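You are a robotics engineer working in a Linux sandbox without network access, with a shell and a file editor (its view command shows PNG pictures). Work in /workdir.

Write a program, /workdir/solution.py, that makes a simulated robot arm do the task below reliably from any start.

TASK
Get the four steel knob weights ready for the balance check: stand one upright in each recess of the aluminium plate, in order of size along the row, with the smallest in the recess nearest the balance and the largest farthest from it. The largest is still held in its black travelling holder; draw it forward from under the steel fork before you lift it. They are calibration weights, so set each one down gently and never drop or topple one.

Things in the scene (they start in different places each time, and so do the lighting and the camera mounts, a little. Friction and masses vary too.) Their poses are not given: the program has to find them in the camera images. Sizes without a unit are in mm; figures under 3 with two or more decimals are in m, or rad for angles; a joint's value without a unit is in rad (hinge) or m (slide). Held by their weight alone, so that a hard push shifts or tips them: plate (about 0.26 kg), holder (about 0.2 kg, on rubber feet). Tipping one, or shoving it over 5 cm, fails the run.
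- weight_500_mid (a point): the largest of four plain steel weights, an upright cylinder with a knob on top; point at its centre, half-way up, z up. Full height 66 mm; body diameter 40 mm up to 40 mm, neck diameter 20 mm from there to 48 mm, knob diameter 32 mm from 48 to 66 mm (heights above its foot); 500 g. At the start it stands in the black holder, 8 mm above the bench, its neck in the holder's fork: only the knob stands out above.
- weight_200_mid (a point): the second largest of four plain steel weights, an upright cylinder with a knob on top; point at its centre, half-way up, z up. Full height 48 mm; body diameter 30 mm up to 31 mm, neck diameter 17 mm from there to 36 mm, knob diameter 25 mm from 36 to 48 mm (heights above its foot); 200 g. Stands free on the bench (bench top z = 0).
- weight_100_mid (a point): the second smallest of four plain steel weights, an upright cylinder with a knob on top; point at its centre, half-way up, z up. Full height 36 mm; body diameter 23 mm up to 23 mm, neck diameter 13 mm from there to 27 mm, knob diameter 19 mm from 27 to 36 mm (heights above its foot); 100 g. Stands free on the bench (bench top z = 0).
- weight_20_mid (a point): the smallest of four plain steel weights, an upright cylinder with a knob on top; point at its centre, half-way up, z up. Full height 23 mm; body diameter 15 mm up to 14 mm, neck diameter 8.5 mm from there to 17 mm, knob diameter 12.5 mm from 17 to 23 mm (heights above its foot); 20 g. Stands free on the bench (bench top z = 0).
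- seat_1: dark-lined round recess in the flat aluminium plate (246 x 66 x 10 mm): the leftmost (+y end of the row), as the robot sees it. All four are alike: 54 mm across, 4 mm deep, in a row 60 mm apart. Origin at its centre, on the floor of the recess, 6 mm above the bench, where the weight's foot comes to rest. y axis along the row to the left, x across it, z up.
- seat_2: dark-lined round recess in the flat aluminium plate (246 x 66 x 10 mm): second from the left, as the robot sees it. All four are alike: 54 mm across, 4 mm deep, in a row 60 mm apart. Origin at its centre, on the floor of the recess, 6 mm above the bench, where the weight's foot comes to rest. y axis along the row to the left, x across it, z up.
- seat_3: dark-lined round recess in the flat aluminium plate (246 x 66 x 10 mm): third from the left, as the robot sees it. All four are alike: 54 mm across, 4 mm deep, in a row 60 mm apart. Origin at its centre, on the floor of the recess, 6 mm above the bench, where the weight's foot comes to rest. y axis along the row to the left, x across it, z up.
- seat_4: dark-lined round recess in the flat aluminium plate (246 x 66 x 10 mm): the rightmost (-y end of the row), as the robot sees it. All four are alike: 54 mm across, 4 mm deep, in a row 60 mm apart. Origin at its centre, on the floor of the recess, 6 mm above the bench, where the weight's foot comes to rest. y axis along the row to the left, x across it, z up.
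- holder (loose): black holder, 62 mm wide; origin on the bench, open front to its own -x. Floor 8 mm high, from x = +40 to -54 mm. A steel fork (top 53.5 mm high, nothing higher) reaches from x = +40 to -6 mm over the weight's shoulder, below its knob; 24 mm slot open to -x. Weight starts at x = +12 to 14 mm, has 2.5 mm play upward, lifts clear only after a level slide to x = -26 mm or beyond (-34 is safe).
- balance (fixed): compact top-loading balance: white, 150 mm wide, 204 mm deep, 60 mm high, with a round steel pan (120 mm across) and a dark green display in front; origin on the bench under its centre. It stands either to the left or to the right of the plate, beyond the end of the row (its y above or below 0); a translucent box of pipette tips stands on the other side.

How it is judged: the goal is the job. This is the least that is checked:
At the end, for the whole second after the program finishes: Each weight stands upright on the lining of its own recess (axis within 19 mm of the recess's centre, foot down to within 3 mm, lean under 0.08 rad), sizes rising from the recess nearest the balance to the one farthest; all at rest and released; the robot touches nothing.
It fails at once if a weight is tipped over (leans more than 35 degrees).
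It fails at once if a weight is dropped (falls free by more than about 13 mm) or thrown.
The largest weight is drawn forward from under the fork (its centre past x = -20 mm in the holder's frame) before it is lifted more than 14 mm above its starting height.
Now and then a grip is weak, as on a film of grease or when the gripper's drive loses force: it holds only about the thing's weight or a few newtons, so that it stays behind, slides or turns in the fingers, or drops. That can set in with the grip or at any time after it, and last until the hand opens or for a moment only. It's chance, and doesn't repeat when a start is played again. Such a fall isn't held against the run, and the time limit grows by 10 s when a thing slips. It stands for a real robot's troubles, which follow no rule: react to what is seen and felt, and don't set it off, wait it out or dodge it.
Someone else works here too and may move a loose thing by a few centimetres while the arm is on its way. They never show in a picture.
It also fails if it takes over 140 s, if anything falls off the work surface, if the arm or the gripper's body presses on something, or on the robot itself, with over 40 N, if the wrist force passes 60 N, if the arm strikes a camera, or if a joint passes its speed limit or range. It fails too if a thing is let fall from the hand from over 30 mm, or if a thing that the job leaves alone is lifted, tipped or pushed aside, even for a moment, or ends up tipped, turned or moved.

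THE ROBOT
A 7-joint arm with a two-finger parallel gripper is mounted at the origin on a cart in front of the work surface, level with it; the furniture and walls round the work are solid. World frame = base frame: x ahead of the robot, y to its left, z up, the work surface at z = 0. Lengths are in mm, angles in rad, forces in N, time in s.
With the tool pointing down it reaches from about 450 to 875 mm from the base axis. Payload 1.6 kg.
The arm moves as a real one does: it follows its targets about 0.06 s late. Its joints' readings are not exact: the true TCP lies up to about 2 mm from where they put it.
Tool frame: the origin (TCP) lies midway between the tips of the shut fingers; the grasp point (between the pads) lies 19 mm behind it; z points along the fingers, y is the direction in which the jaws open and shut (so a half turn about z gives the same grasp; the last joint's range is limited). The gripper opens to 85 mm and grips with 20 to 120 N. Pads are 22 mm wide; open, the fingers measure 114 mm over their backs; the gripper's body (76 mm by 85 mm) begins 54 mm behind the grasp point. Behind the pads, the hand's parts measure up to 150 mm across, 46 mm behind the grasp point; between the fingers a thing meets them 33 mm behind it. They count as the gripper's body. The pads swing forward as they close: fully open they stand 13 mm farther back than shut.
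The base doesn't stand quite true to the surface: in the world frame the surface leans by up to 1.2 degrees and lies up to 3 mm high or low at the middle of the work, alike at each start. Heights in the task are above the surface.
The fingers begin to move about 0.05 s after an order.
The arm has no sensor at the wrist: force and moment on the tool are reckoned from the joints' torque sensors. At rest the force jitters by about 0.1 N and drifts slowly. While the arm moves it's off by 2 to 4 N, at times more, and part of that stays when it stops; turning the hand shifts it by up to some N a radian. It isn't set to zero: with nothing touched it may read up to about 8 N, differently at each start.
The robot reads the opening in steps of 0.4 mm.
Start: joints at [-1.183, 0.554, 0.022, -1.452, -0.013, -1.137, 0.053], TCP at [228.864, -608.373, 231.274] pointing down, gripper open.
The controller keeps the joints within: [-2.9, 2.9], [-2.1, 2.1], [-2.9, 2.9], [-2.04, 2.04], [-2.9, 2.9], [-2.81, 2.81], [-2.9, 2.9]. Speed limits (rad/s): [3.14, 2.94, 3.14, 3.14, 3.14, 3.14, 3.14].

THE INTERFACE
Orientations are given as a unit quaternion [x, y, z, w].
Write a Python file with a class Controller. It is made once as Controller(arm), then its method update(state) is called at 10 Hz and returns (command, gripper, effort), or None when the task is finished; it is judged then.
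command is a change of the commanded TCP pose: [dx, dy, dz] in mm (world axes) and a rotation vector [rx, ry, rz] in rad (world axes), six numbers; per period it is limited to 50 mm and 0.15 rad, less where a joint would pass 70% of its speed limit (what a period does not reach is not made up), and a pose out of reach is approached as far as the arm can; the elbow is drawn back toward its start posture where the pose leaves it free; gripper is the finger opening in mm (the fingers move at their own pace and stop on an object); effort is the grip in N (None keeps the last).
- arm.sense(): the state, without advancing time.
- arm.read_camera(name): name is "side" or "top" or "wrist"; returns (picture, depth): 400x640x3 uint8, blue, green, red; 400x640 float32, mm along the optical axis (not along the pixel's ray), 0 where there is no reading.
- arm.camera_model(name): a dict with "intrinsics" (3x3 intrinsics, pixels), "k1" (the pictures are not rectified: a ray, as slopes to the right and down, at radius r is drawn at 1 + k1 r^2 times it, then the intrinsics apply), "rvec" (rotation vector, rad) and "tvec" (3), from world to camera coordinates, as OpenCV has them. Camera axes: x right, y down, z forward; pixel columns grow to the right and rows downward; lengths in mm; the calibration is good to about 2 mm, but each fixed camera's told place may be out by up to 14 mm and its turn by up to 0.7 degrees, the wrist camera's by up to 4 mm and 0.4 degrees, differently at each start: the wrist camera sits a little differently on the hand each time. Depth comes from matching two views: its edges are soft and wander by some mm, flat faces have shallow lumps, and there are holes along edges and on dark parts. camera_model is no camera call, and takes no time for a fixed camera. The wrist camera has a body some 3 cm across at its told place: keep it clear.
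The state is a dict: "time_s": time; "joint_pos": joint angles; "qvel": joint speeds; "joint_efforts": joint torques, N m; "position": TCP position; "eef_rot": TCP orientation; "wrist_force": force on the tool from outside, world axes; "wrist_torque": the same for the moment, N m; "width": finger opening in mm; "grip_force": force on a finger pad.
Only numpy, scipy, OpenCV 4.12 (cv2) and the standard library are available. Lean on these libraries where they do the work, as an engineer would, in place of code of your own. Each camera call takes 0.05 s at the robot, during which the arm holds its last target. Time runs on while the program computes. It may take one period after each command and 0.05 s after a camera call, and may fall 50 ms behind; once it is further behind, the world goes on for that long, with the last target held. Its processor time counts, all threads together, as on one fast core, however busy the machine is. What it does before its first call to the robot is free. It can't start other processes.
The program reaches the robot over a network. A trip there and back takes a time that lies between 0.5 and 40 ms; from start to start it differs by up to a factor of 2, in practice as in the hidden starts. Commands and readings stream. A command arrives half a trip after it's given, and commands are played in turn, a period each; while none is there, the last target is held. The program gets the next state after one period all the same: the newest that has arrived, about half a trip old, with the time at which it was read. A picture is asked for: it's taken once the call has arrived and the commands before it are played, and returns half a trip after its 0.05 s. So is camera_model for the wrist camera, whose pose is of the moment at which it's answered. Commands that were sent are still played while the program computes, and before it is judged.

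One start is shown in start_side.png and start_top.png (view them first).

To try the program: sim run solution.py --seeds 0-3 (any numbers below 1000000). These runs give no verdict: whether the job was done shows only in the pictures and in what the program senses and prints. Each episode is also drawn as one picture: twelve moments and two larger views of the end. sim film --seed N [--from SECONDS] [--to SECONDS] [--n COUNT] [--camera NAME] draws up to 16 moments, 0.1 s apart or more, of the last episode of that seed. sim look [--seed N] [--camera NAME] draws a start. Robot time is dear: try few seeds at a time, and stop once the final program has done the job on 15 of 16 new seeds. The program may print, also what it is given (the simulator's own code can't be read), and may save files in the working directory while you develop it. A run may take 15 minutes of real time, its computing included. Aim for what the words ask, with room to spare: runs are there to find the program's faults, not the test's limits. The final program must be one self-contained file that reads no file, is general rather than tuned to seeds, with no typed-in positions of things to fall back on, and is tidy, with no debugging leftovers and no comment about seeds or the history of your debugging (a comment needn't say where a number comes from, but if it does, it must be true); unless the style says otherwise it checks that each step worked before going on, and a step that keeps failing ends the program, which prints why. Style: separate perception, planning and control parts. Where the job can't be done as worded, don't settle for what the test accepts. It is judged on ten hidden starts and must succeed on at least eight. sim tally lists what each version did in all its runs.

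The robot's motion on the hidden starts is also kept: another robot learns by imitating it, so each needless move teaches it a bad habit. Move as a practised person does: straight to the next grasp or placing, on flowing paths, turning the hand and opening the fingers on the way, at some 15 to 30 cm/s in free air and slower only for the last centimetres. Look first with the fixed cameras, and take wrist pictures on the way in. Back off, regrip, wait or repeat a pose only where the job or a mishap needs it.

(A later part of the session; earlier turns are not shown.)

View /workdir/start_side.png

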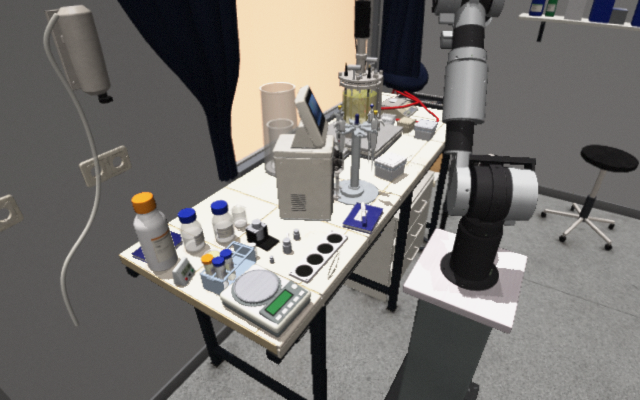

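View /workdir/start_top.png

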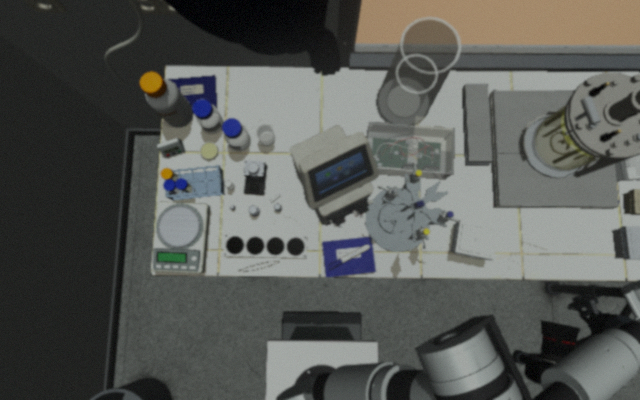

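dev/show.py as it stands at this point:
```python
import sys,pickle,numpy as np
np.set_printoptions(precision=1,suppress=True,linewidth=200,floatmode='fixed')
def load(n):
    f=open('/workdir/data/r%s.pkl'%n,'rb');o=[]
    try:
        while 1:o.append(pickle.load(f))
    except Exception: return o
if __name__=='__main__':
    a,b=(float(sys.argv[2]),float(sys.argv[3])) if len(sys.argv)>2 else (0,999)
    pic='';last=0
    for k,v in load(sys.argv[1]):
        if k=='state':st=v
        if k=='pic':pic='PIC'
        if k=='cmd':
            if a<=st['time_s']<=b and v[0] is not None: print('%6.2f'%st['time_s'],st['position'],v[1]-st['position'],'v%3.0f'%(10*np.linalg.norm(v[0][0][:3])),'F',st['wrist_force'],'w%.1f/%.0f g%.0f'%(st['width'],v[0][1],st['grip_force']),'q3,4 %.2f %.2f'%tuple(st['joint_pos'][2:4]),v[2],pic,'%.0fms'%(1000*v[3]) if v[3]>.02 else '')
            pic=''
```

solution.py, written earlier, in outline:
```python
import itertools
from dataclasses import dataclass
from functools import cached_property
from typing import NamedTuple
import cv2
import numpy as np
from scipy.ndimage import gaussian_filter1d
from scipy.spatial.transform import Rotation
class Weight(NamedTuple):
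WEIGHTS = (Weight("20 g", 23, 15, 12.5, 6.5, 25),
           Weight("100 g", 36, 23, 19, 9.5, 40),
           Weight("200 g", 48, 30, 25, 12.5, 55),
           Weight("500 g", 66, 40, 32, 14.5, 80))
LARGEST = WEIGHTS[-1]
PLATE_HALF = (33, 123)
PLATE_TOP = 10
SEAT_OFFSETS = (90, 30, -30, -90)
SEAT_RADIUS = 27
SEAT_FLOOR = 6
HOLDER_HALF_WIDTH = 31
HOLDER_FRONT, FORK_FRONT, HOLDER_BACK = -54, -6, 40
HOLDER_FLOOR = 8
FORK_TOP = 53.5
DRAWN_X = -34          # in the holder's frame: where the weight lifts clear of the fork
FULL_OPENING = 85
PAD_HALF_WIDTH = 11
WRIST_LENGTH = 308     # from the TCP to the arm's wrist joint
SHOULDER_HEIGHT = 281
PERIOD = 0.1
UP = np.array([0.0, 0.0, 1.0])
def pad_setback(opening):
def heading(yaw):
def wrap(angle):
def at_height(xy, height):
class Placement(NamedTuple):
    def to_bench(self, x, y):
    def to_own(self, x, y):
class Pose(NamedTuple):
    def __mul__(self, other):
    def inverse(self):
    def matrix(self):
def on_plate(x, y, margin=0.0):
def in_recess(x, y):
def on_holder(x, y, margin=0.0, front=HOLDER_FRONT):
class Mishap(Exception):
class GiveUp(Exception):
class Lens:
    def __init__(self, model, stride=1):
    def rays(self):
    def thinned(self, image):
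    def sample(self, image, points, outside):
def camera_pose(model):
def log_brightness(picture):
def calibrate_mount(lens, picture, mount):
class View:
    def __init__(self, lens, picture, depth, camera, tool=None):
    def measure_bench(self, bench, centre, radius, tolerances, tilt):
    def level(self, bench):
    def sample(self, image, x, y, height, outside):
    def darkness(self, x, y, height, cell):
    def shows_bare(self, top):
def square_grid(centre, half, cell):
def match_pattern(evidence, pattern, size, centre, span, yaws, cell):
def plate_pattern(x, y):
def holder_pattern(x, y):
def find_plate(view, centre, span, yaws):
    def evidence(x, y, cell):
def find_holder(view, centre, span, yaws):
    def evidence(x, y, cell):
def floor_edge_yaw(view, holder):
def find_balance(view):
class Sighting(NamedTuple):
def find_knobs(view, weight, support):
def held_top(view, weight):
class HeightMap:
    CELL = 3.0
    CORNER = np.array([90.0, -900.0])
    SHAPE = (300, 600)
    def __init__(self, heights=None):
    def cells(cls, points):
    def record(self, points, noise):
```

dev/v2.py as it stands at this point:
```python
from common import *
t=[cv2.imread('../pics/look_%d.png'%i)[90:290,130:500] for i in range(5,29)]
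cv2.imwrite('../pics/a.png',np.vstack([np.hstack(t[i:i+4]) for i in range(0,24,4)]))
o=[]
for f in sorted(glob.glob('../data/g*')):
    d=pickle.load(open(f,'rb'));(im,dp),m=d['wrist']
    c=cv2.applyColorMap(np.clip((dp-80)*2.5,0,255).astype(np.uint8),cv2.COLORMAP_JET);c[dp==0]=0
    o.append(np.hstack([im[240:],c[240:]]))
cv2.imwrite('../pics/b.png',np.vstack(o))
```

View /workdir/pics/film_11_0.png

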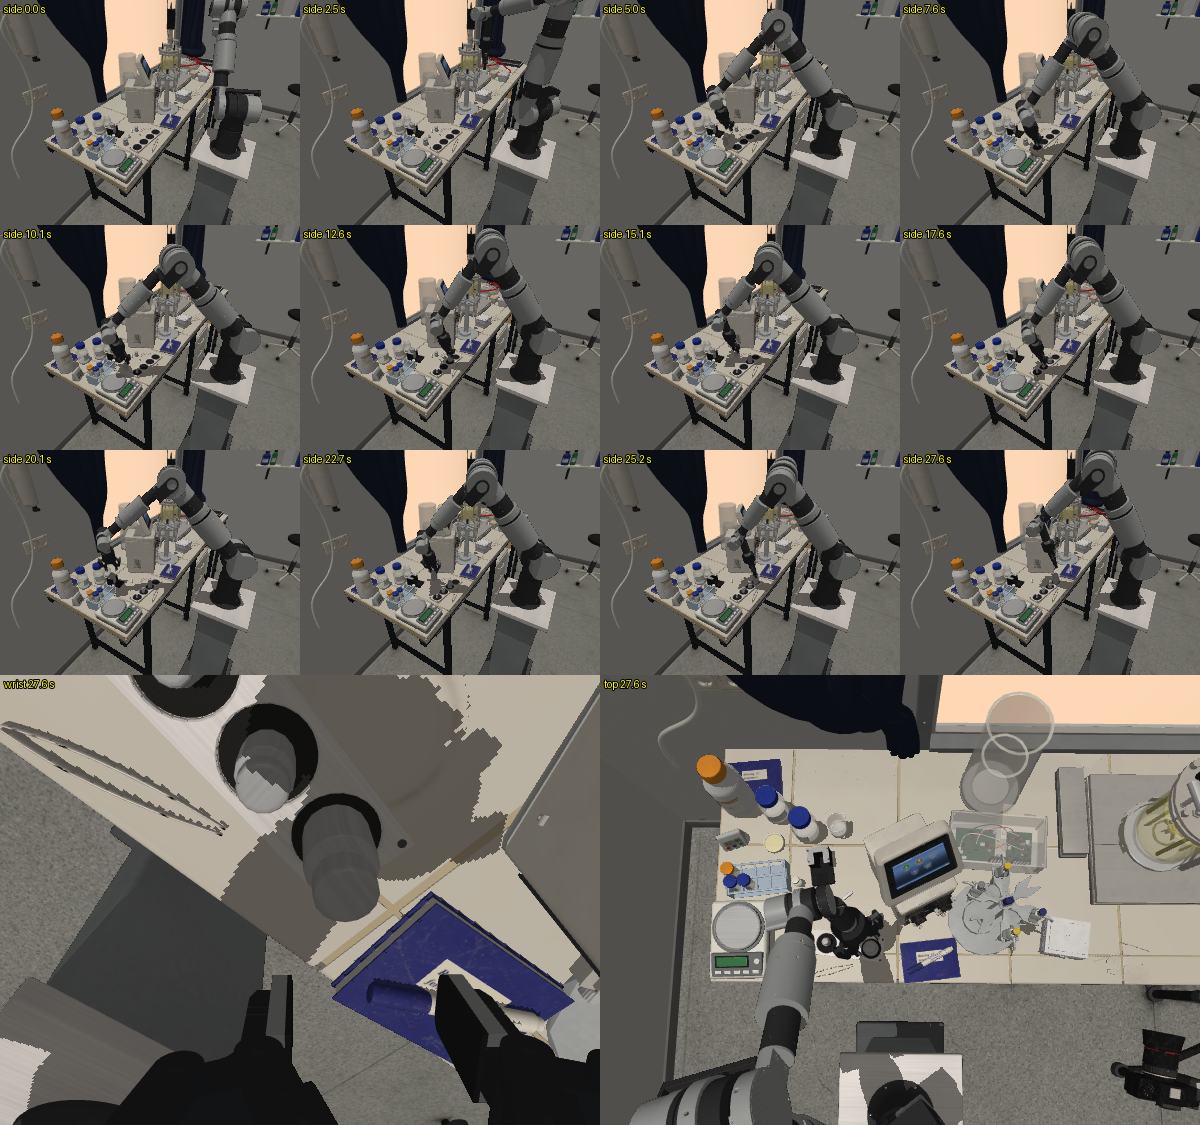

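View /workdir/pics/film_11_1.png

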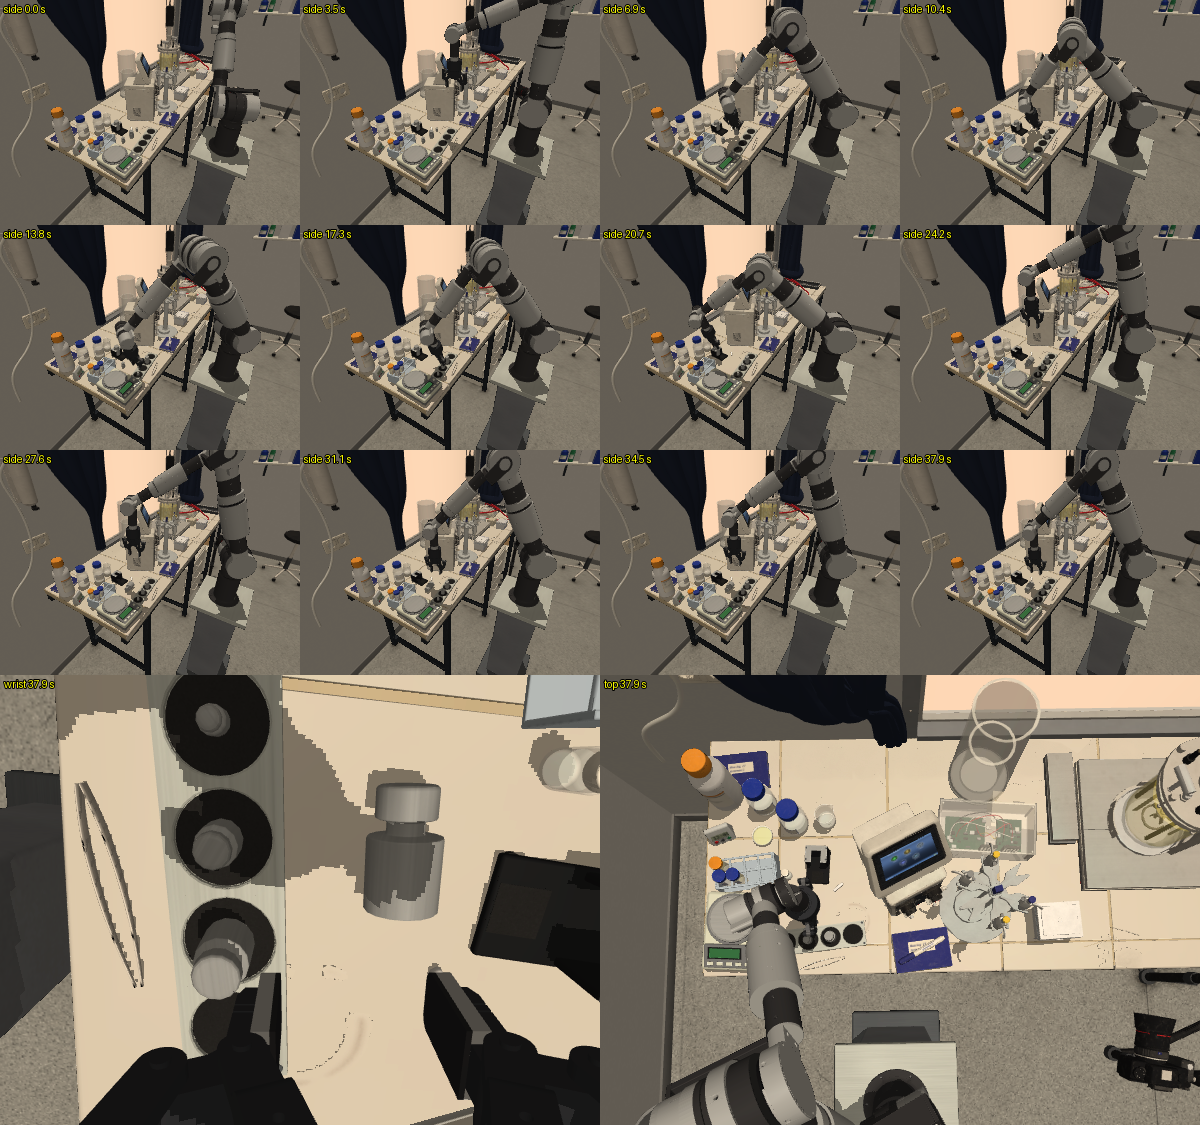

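```bash
cd /workdir/dev; cat > replay.py <<'E'
import sys;sys.path.insert(0,'..')
from show import *
import solution as S,cv2
rec=load(sys.argv[1]);want=[int(a) for a in sys.argv[2:]]
models=[v for k,v in rec if k=='model'];idx=[i for i,(k,v) in enumerate(rec) if k=='pic']
class A:
    def sense(s):return s.q.pop(0)
    def read_camera(s,n):return s.p
    def camera_model(s,n):return models[n=='wrist']
a=A();a.q=[rec[0][1]];r=S.Robot(a);m0=r.mount.position
a.p=rec[idx[0]][1];r.calibrate();print('mount',r.mount.position-m0);a.p=rec[idx[1]][1];sc=S.Scene(r.top_view(),r.target.position)
print(sc.plate.xy,sc.holder.xy,list(sc.seat_offsets.values()))
o=[]
for n,i in enumerate(idx[2:]):
    if rec[i-1][0]!='sense' or i+1>=len(rec):continue
    a.q=[rec[i-1][1],rec[i+1][1]];st=a.q[0];a.p=rec[i][1];v=r.wrist_view()
    held=min(S.WEIGHTS,key=lambda w:abs(w.knob-2.5-st['width'])) if st['grip_force']>3 and st['width']>4 else None
    if held: sc.feet.pop(held,None)
    sc.update(v,wide=st['position'][2]>200,held=held)
    print(n,'%.1f'%st['time_s'],st['position'],'z0 %.1f'%(sc.bench.inverse()*S.Pose(np.array([480,200,0.]),S.Rotation.identity())).position[2],'plate',sc.plate.xy,'%.3f'%sc.plate.yaw,'holder',sc.holder.xy,'%.3f'%sc.holder.yaw,held and (held.name,S.held_top(v,held)))
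    print('      ',' '.join('%s%s%s%.1f%s'%(w.name,s.foot,'' if s.whole else 'PART',s.misfit,' off %.1f'%np.linalg.norm(s.foot-sc.seat(w)) if s.foot[2]==6 else '') for w,s in sc.sightings.items()),'| lost',[w.name for w in S.WEIGHTS if w not in sc.feet and w is not held])
    if held: sc.feet[held]=sc.seat(held)
    if n in want:
        im=a.p[0].copy();L=S.Lens(models[1])
        def dr(P,c):
            q=P@v.to_camera[:,:3].T+v.to_camera[:,3];x=q[:,:2]/q[:,2:];x=x*(1+L.k1*(x**2).sum(1,keepdims=True))*L.matrix[0,0]+L.matrix[:2,2]
            for u in x:cv2.circle(im,(int(round(u[0])),int(round(u[1]))),1,c,-1)
        t=np.linspace(0,6.28,30)
        for y in S.SEAT_OFFSETS: dr(np.array([S.at_height(sc.plate.to_bench(27*np.cos(k),y+27*np.sin(k)),10) for k in t]),(0,0,255))
        dr(np.array([S.at_height(sc.holder.to_bench(x,y),8) for x in np.linspace(-54,-6,8) for y in (-31,31)]),(0,255,0))
        for w,s in sc.sightings.items(): dr(np.array([s.foot+[w.knob/2*np.cos(k),w.knob/2*np.sin(k),w.height] for k in t[::2]]),(255,0,0))
        cv2.putText(im,str(n),(5,20),0,.7,(0,0,255),2);o.append(im)
if o:
    if len(o)%2:o.append(0*o[0])
    cv2.imwrite('../pics/a.png',np.vstack([np.hstack(o[i:i+2]) for i in range(0,len(o),2)]))
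E
python3 replay.py 1712; python3 replay.py 1713 1 2 4 6 7 8 9 10
```

View /workdir/pics/a.png

```text
mount [0.5 2.0 2.0]
[418.0 214.2] [620.0 219.2] [90, 30, -30, -90]
0 4.0 [474.8 212.3 235.2] z0 4.0 plate [426.0 194.2] 0.118 holder [627.0 202.2] -0.037 None
       20 g[526.1 140.1   0.0]1.8 100 g[535.0 270.6   0.0]1.9 200 g[521.1 204.3   0.0]2.0 500 g[640.4 201.0   8.0]1.5 | lost []
1 5.1 [521.2 205.9  74.6] z0 3.8 plate [426.0 194.2] 0.118 holder [627.0 202.2] -0.037 None
       20 g[527.5 139.6   0.0]0.9 100 g[536.2 271.2   0.0]1.0 200 g[521.5 204.7   0.0]0.9 | lost []
2 7.4 [431.6 165.9  55.6] z0 4.6 plate [426.0 196.2] 0.118 holder [627.0 202.2] -0.037 ('200 g', 11.349140167236328)
       20 g[527.2 141.7   0.0]1.6 | lost []
3 9.6 [527.5 142.4  52.4] z0 3.7 plate [426.0 194.2] 0.118 holder [627.0 202.2] -0.037 None
       20 g[526.9 140.3   0.0]1.0 200 g[430.4 164.9   6.0]1.3 off 0.9 | lost []
4 12.3 [415.9 283.4  34.1] z0 4.2 plate [436.0 197.2] 0.218 holder [627.0 202.2] -0.037 ('20 g', 5.569816589355469)
        | lost []
5 14.6 [534.7 271.3  62.0] z0 3.5 plate [426.0 194.2] 0.118 holder [627.0 202.2] -0.037 None
       20 g[416.5 284.8   6.0]1.4 off 1.7 100 g[537.5 271.9   0.0]1.3 | lost []
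6 16.9 [424.8 225.1  45.1] z0 4.4 plate [426.0 196.2] 0.118 holder [627.0 202.2] -0.037 ('100 g', 9.533590316772461)
       20 g[415.8 285.9   6.0]0.9 off 0.6 | lost []
7 19.7 [639.2 201.8  98.9] z0 4.0 plate [424.0 191.2] 0.118 holder [629.0 200.2] -0.036 None
       200 g[431.8 164.1   6.0]3.6 off 5.0 500 g[642.6 200.4   8.0]1.0 | lost []
8 23.0 [553.7 177.3 106.1] z0 4.2 plate [424.0 193.2] 0.138 holder [629.0 200.2] -0.036 None
       100 g[422.9 225.2   6.0]1.9 off 3.8 200 g[431.0 164.8   6.0]1.7 off 3.2 | lost ['500 g']
9 24.5 [488.9 200.2 232.3] z0 4.4 plate [426.0 195.2] 0.118 holder [629.0 202.2] -0.038 None
       20 g[415.1 284.6   6.0]1.0 off 0.3 100 g[423.5 225.7   6.0]2.7 off 1.3 200 g[430.0 165.9   6.0]3.1 off 0.7 | lost ['500 g']
10 26.0 [486.9 197.2 106.6] z0 4.5 plate [426.0 195.2] 0.118 holder [629.0 202.2] -0.038 None
       20 g[416.0 284.4   6.0]1.3 off 0.6 100 g[423.1 225.4   6.0]1.3 off 0.8 200 g[430.8 165.7   6.0]1.6 off 1.3 | lost ['500 g']
11 27.2 [489.4 201.4 232.3] z0 4.5 plate [426.0 195.2] 0.118 holder [629.0 202.2] -0.033 None
       20 g[415.0 283.9   6.0]0.8 off 0.7 100 g[423.1 226.1   6.0]2.5 off 1.3 200 g[430.0 166.1   6.0]3.0 off 0.8 | lost ['500 g']
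12 28.6 [488.3 199.2 106.5] z0 4.5 plate [426.0 195.2] 0.118 holder [629.0 202.2] -0.033 None
       20 g[415.8 284.2   6.0]1.0 off 0.6 100 g[422.8 225.4   6.0]1.5 off 0.6 | lost ['500 g']
13 29.8 [489.6 201.8 231.6] z0 4.5 plate [426.0 195.2] 0.118 holder [629.0 202.2] -0.041 None
       20 g[415.4 284.1   6.0]2.0 off 0.4 100 g[422.7 226.2   6.0]2.5 off 1.2 200 g[430.1 166.0   6.0]2.9 off 0.8 | lost ['500 g']
14 31.3 [488.3 198.8 106.5] z0 4.5 plate [426.0 195.2] 0.118 holder [629.0 202.2] -0.041 None
       20 g[415.8 284.1   6.0]1.2 off 0.6 100 g[423.1 225.2   6.0]0.9 off 0.6 | lost ['500 g']
15 32.4 [489.7 201.5 231.6] z0 4.6 plate [426.0 195.2] 0.118 holder [629.0 202.2] -0.033 None
       20 g[415.7 284.4   6.0]0.9 off 0.3 100 g[422.2 225.9   6.0]2.2 off 1.0 200 g[429.9 165.9   6.0]2.6 off 0.6 | lost ['500 g']
16 33.9 [488.3 198.9 106.4] z0 4.5 plate [426.0 195.2] 0.118 holder [629.0 202.2] -0.033 None
       20 g[415.9 284.5   6.0]1.0 off 0.5 100 g[423.0 225.4   6.0]1.3 off 0.7 | lost ['500 g']
17 35.1 [489.7 201.7 231.6] z0 4.5 plate [426.0 195.2] 0.118 holder [629.0 202.2] -0.038 None
       20 g[415.1 284.1   6.0]1.2 off 0.5 100 g[422.6 226.3   6.0]2.3 off 1.4 200 g[429.5 165.3   6.0]2.6 off 0.0 | lost ['500 g']
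18 36.5 [488.3 199.0 106.5] z0 4.4 plate [426.0 195.2] 0.118 holder [629.0 202.2] -0.038 None
       20 g[415.7 284.3   6.0]1.2 off 0.3 100 g[422.9 225.4   6.0]1.3 off 0.6 | lost ['500 g']
mount [ 1.2 -2.0  2.2]
[441.2 172.0] [658.2 219.0] [90, 30, -30, -90]
0 4.0 [501.6 184.9 236.3] z0 5.8 plate [429.2 167.0] -0.098 holder [643.2 221.0] 0.158 None
       20 g[538.3 205.6   0.0]0.2 100 g[538.6 128.6   0.0]1.7 200 g[515.8 267.9   0.0]1.3 500 g[657.7 223.1   8.0]1.8 | lost []
1 5.1 [537.6 205.8  47.5] z0 4.4 plate [431.2 167.0] -0.098 holder [643.2 221.0] 0.158 None
       20 g[540.3 206.3   0.0]1.3 100 g[541.3 129.6   0.0]2.1 200 g[518.8 268.2   0.0]1.0 | lost []
2 7.5 [441.9 257.4  34.2] z0 5.5 plate [431.2 169.0] -0.118 holder [643.2 221.0] 0.158 ('20 g', 6.156869888305664)
        | lost []
3 9.7 [517.1 268.4  73.4] z0 5.0 plate [429.2 167.0] -0.138 holder [643.2 221.0] 0.158 None
       20 g[441.5 257.5   6.0]1.0 off 1.3 100 g[540.6 128.6   0.0]1.8 200 g[519.1 268.6   0.0]1.4 | lost []
4 12.4 [427.1 139.9  55.8] z0 6.0 plate [429.2 169.0] -0.118 holder [643.2 221.0] 0.158 ('200 g', 12.637359619140625)
        | lost []
5 14.7 [539.2 128.6  63.9] z0 5.1 plate [429.2 167.0] -0.098 holder [643.2 221.0] 0.158 None
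       100 g[539.6 129.3   0.0]1.1 200 g[426.4 138.3   6.0]0.8 off 1.2 | lost []
6 17.0 [434.5 197.3  44.5] z0 5.8 plate [435.2 169.0] -0.038 holder [643.2 221.0] 0.158 ('100 g', 9.866275787353516)
       20 g[441.3 258.4   6.0]0.4 off 2.7 | lost []
7 20.0 [656.6 225.3  99.2] z0 3.8 plate [435.2 169.0] -0.038 holder [646.2 219.0] 0.139 None
       500 g[659.8 221.2   8.0]1.8 | lost []
8 23.7 [434.6  80.5  73.8] z0 5.9 plate [428.2 169.0] -0.098 holder [646.2 219.0] 0.139 ('500 g', 14.439605712890625)
       200 g[425.8 139.9   6.0]1.4 off 0.9 | lost []
9 24.2 [421.7  81.8  70.7] z0 6.0 plate [428.2 171.0] -0.098 holder [646.2 219.0] 0.139 ('500 g', 14.456714630126953)
       200 g[425.3 140.3   6.0]1.5 off 0.9 | lost []
10 26.2 [421.5  83.6 131.7] z0 6.8 plate [428.2 171.0] -0.098 holder [646.2 219.0] 0.139 None
       200 g[425.0 140.9   6.0]2.0 off 0.4 500 g[419.0  81.4   6.0]1.6 off 0.4 | lost []
```

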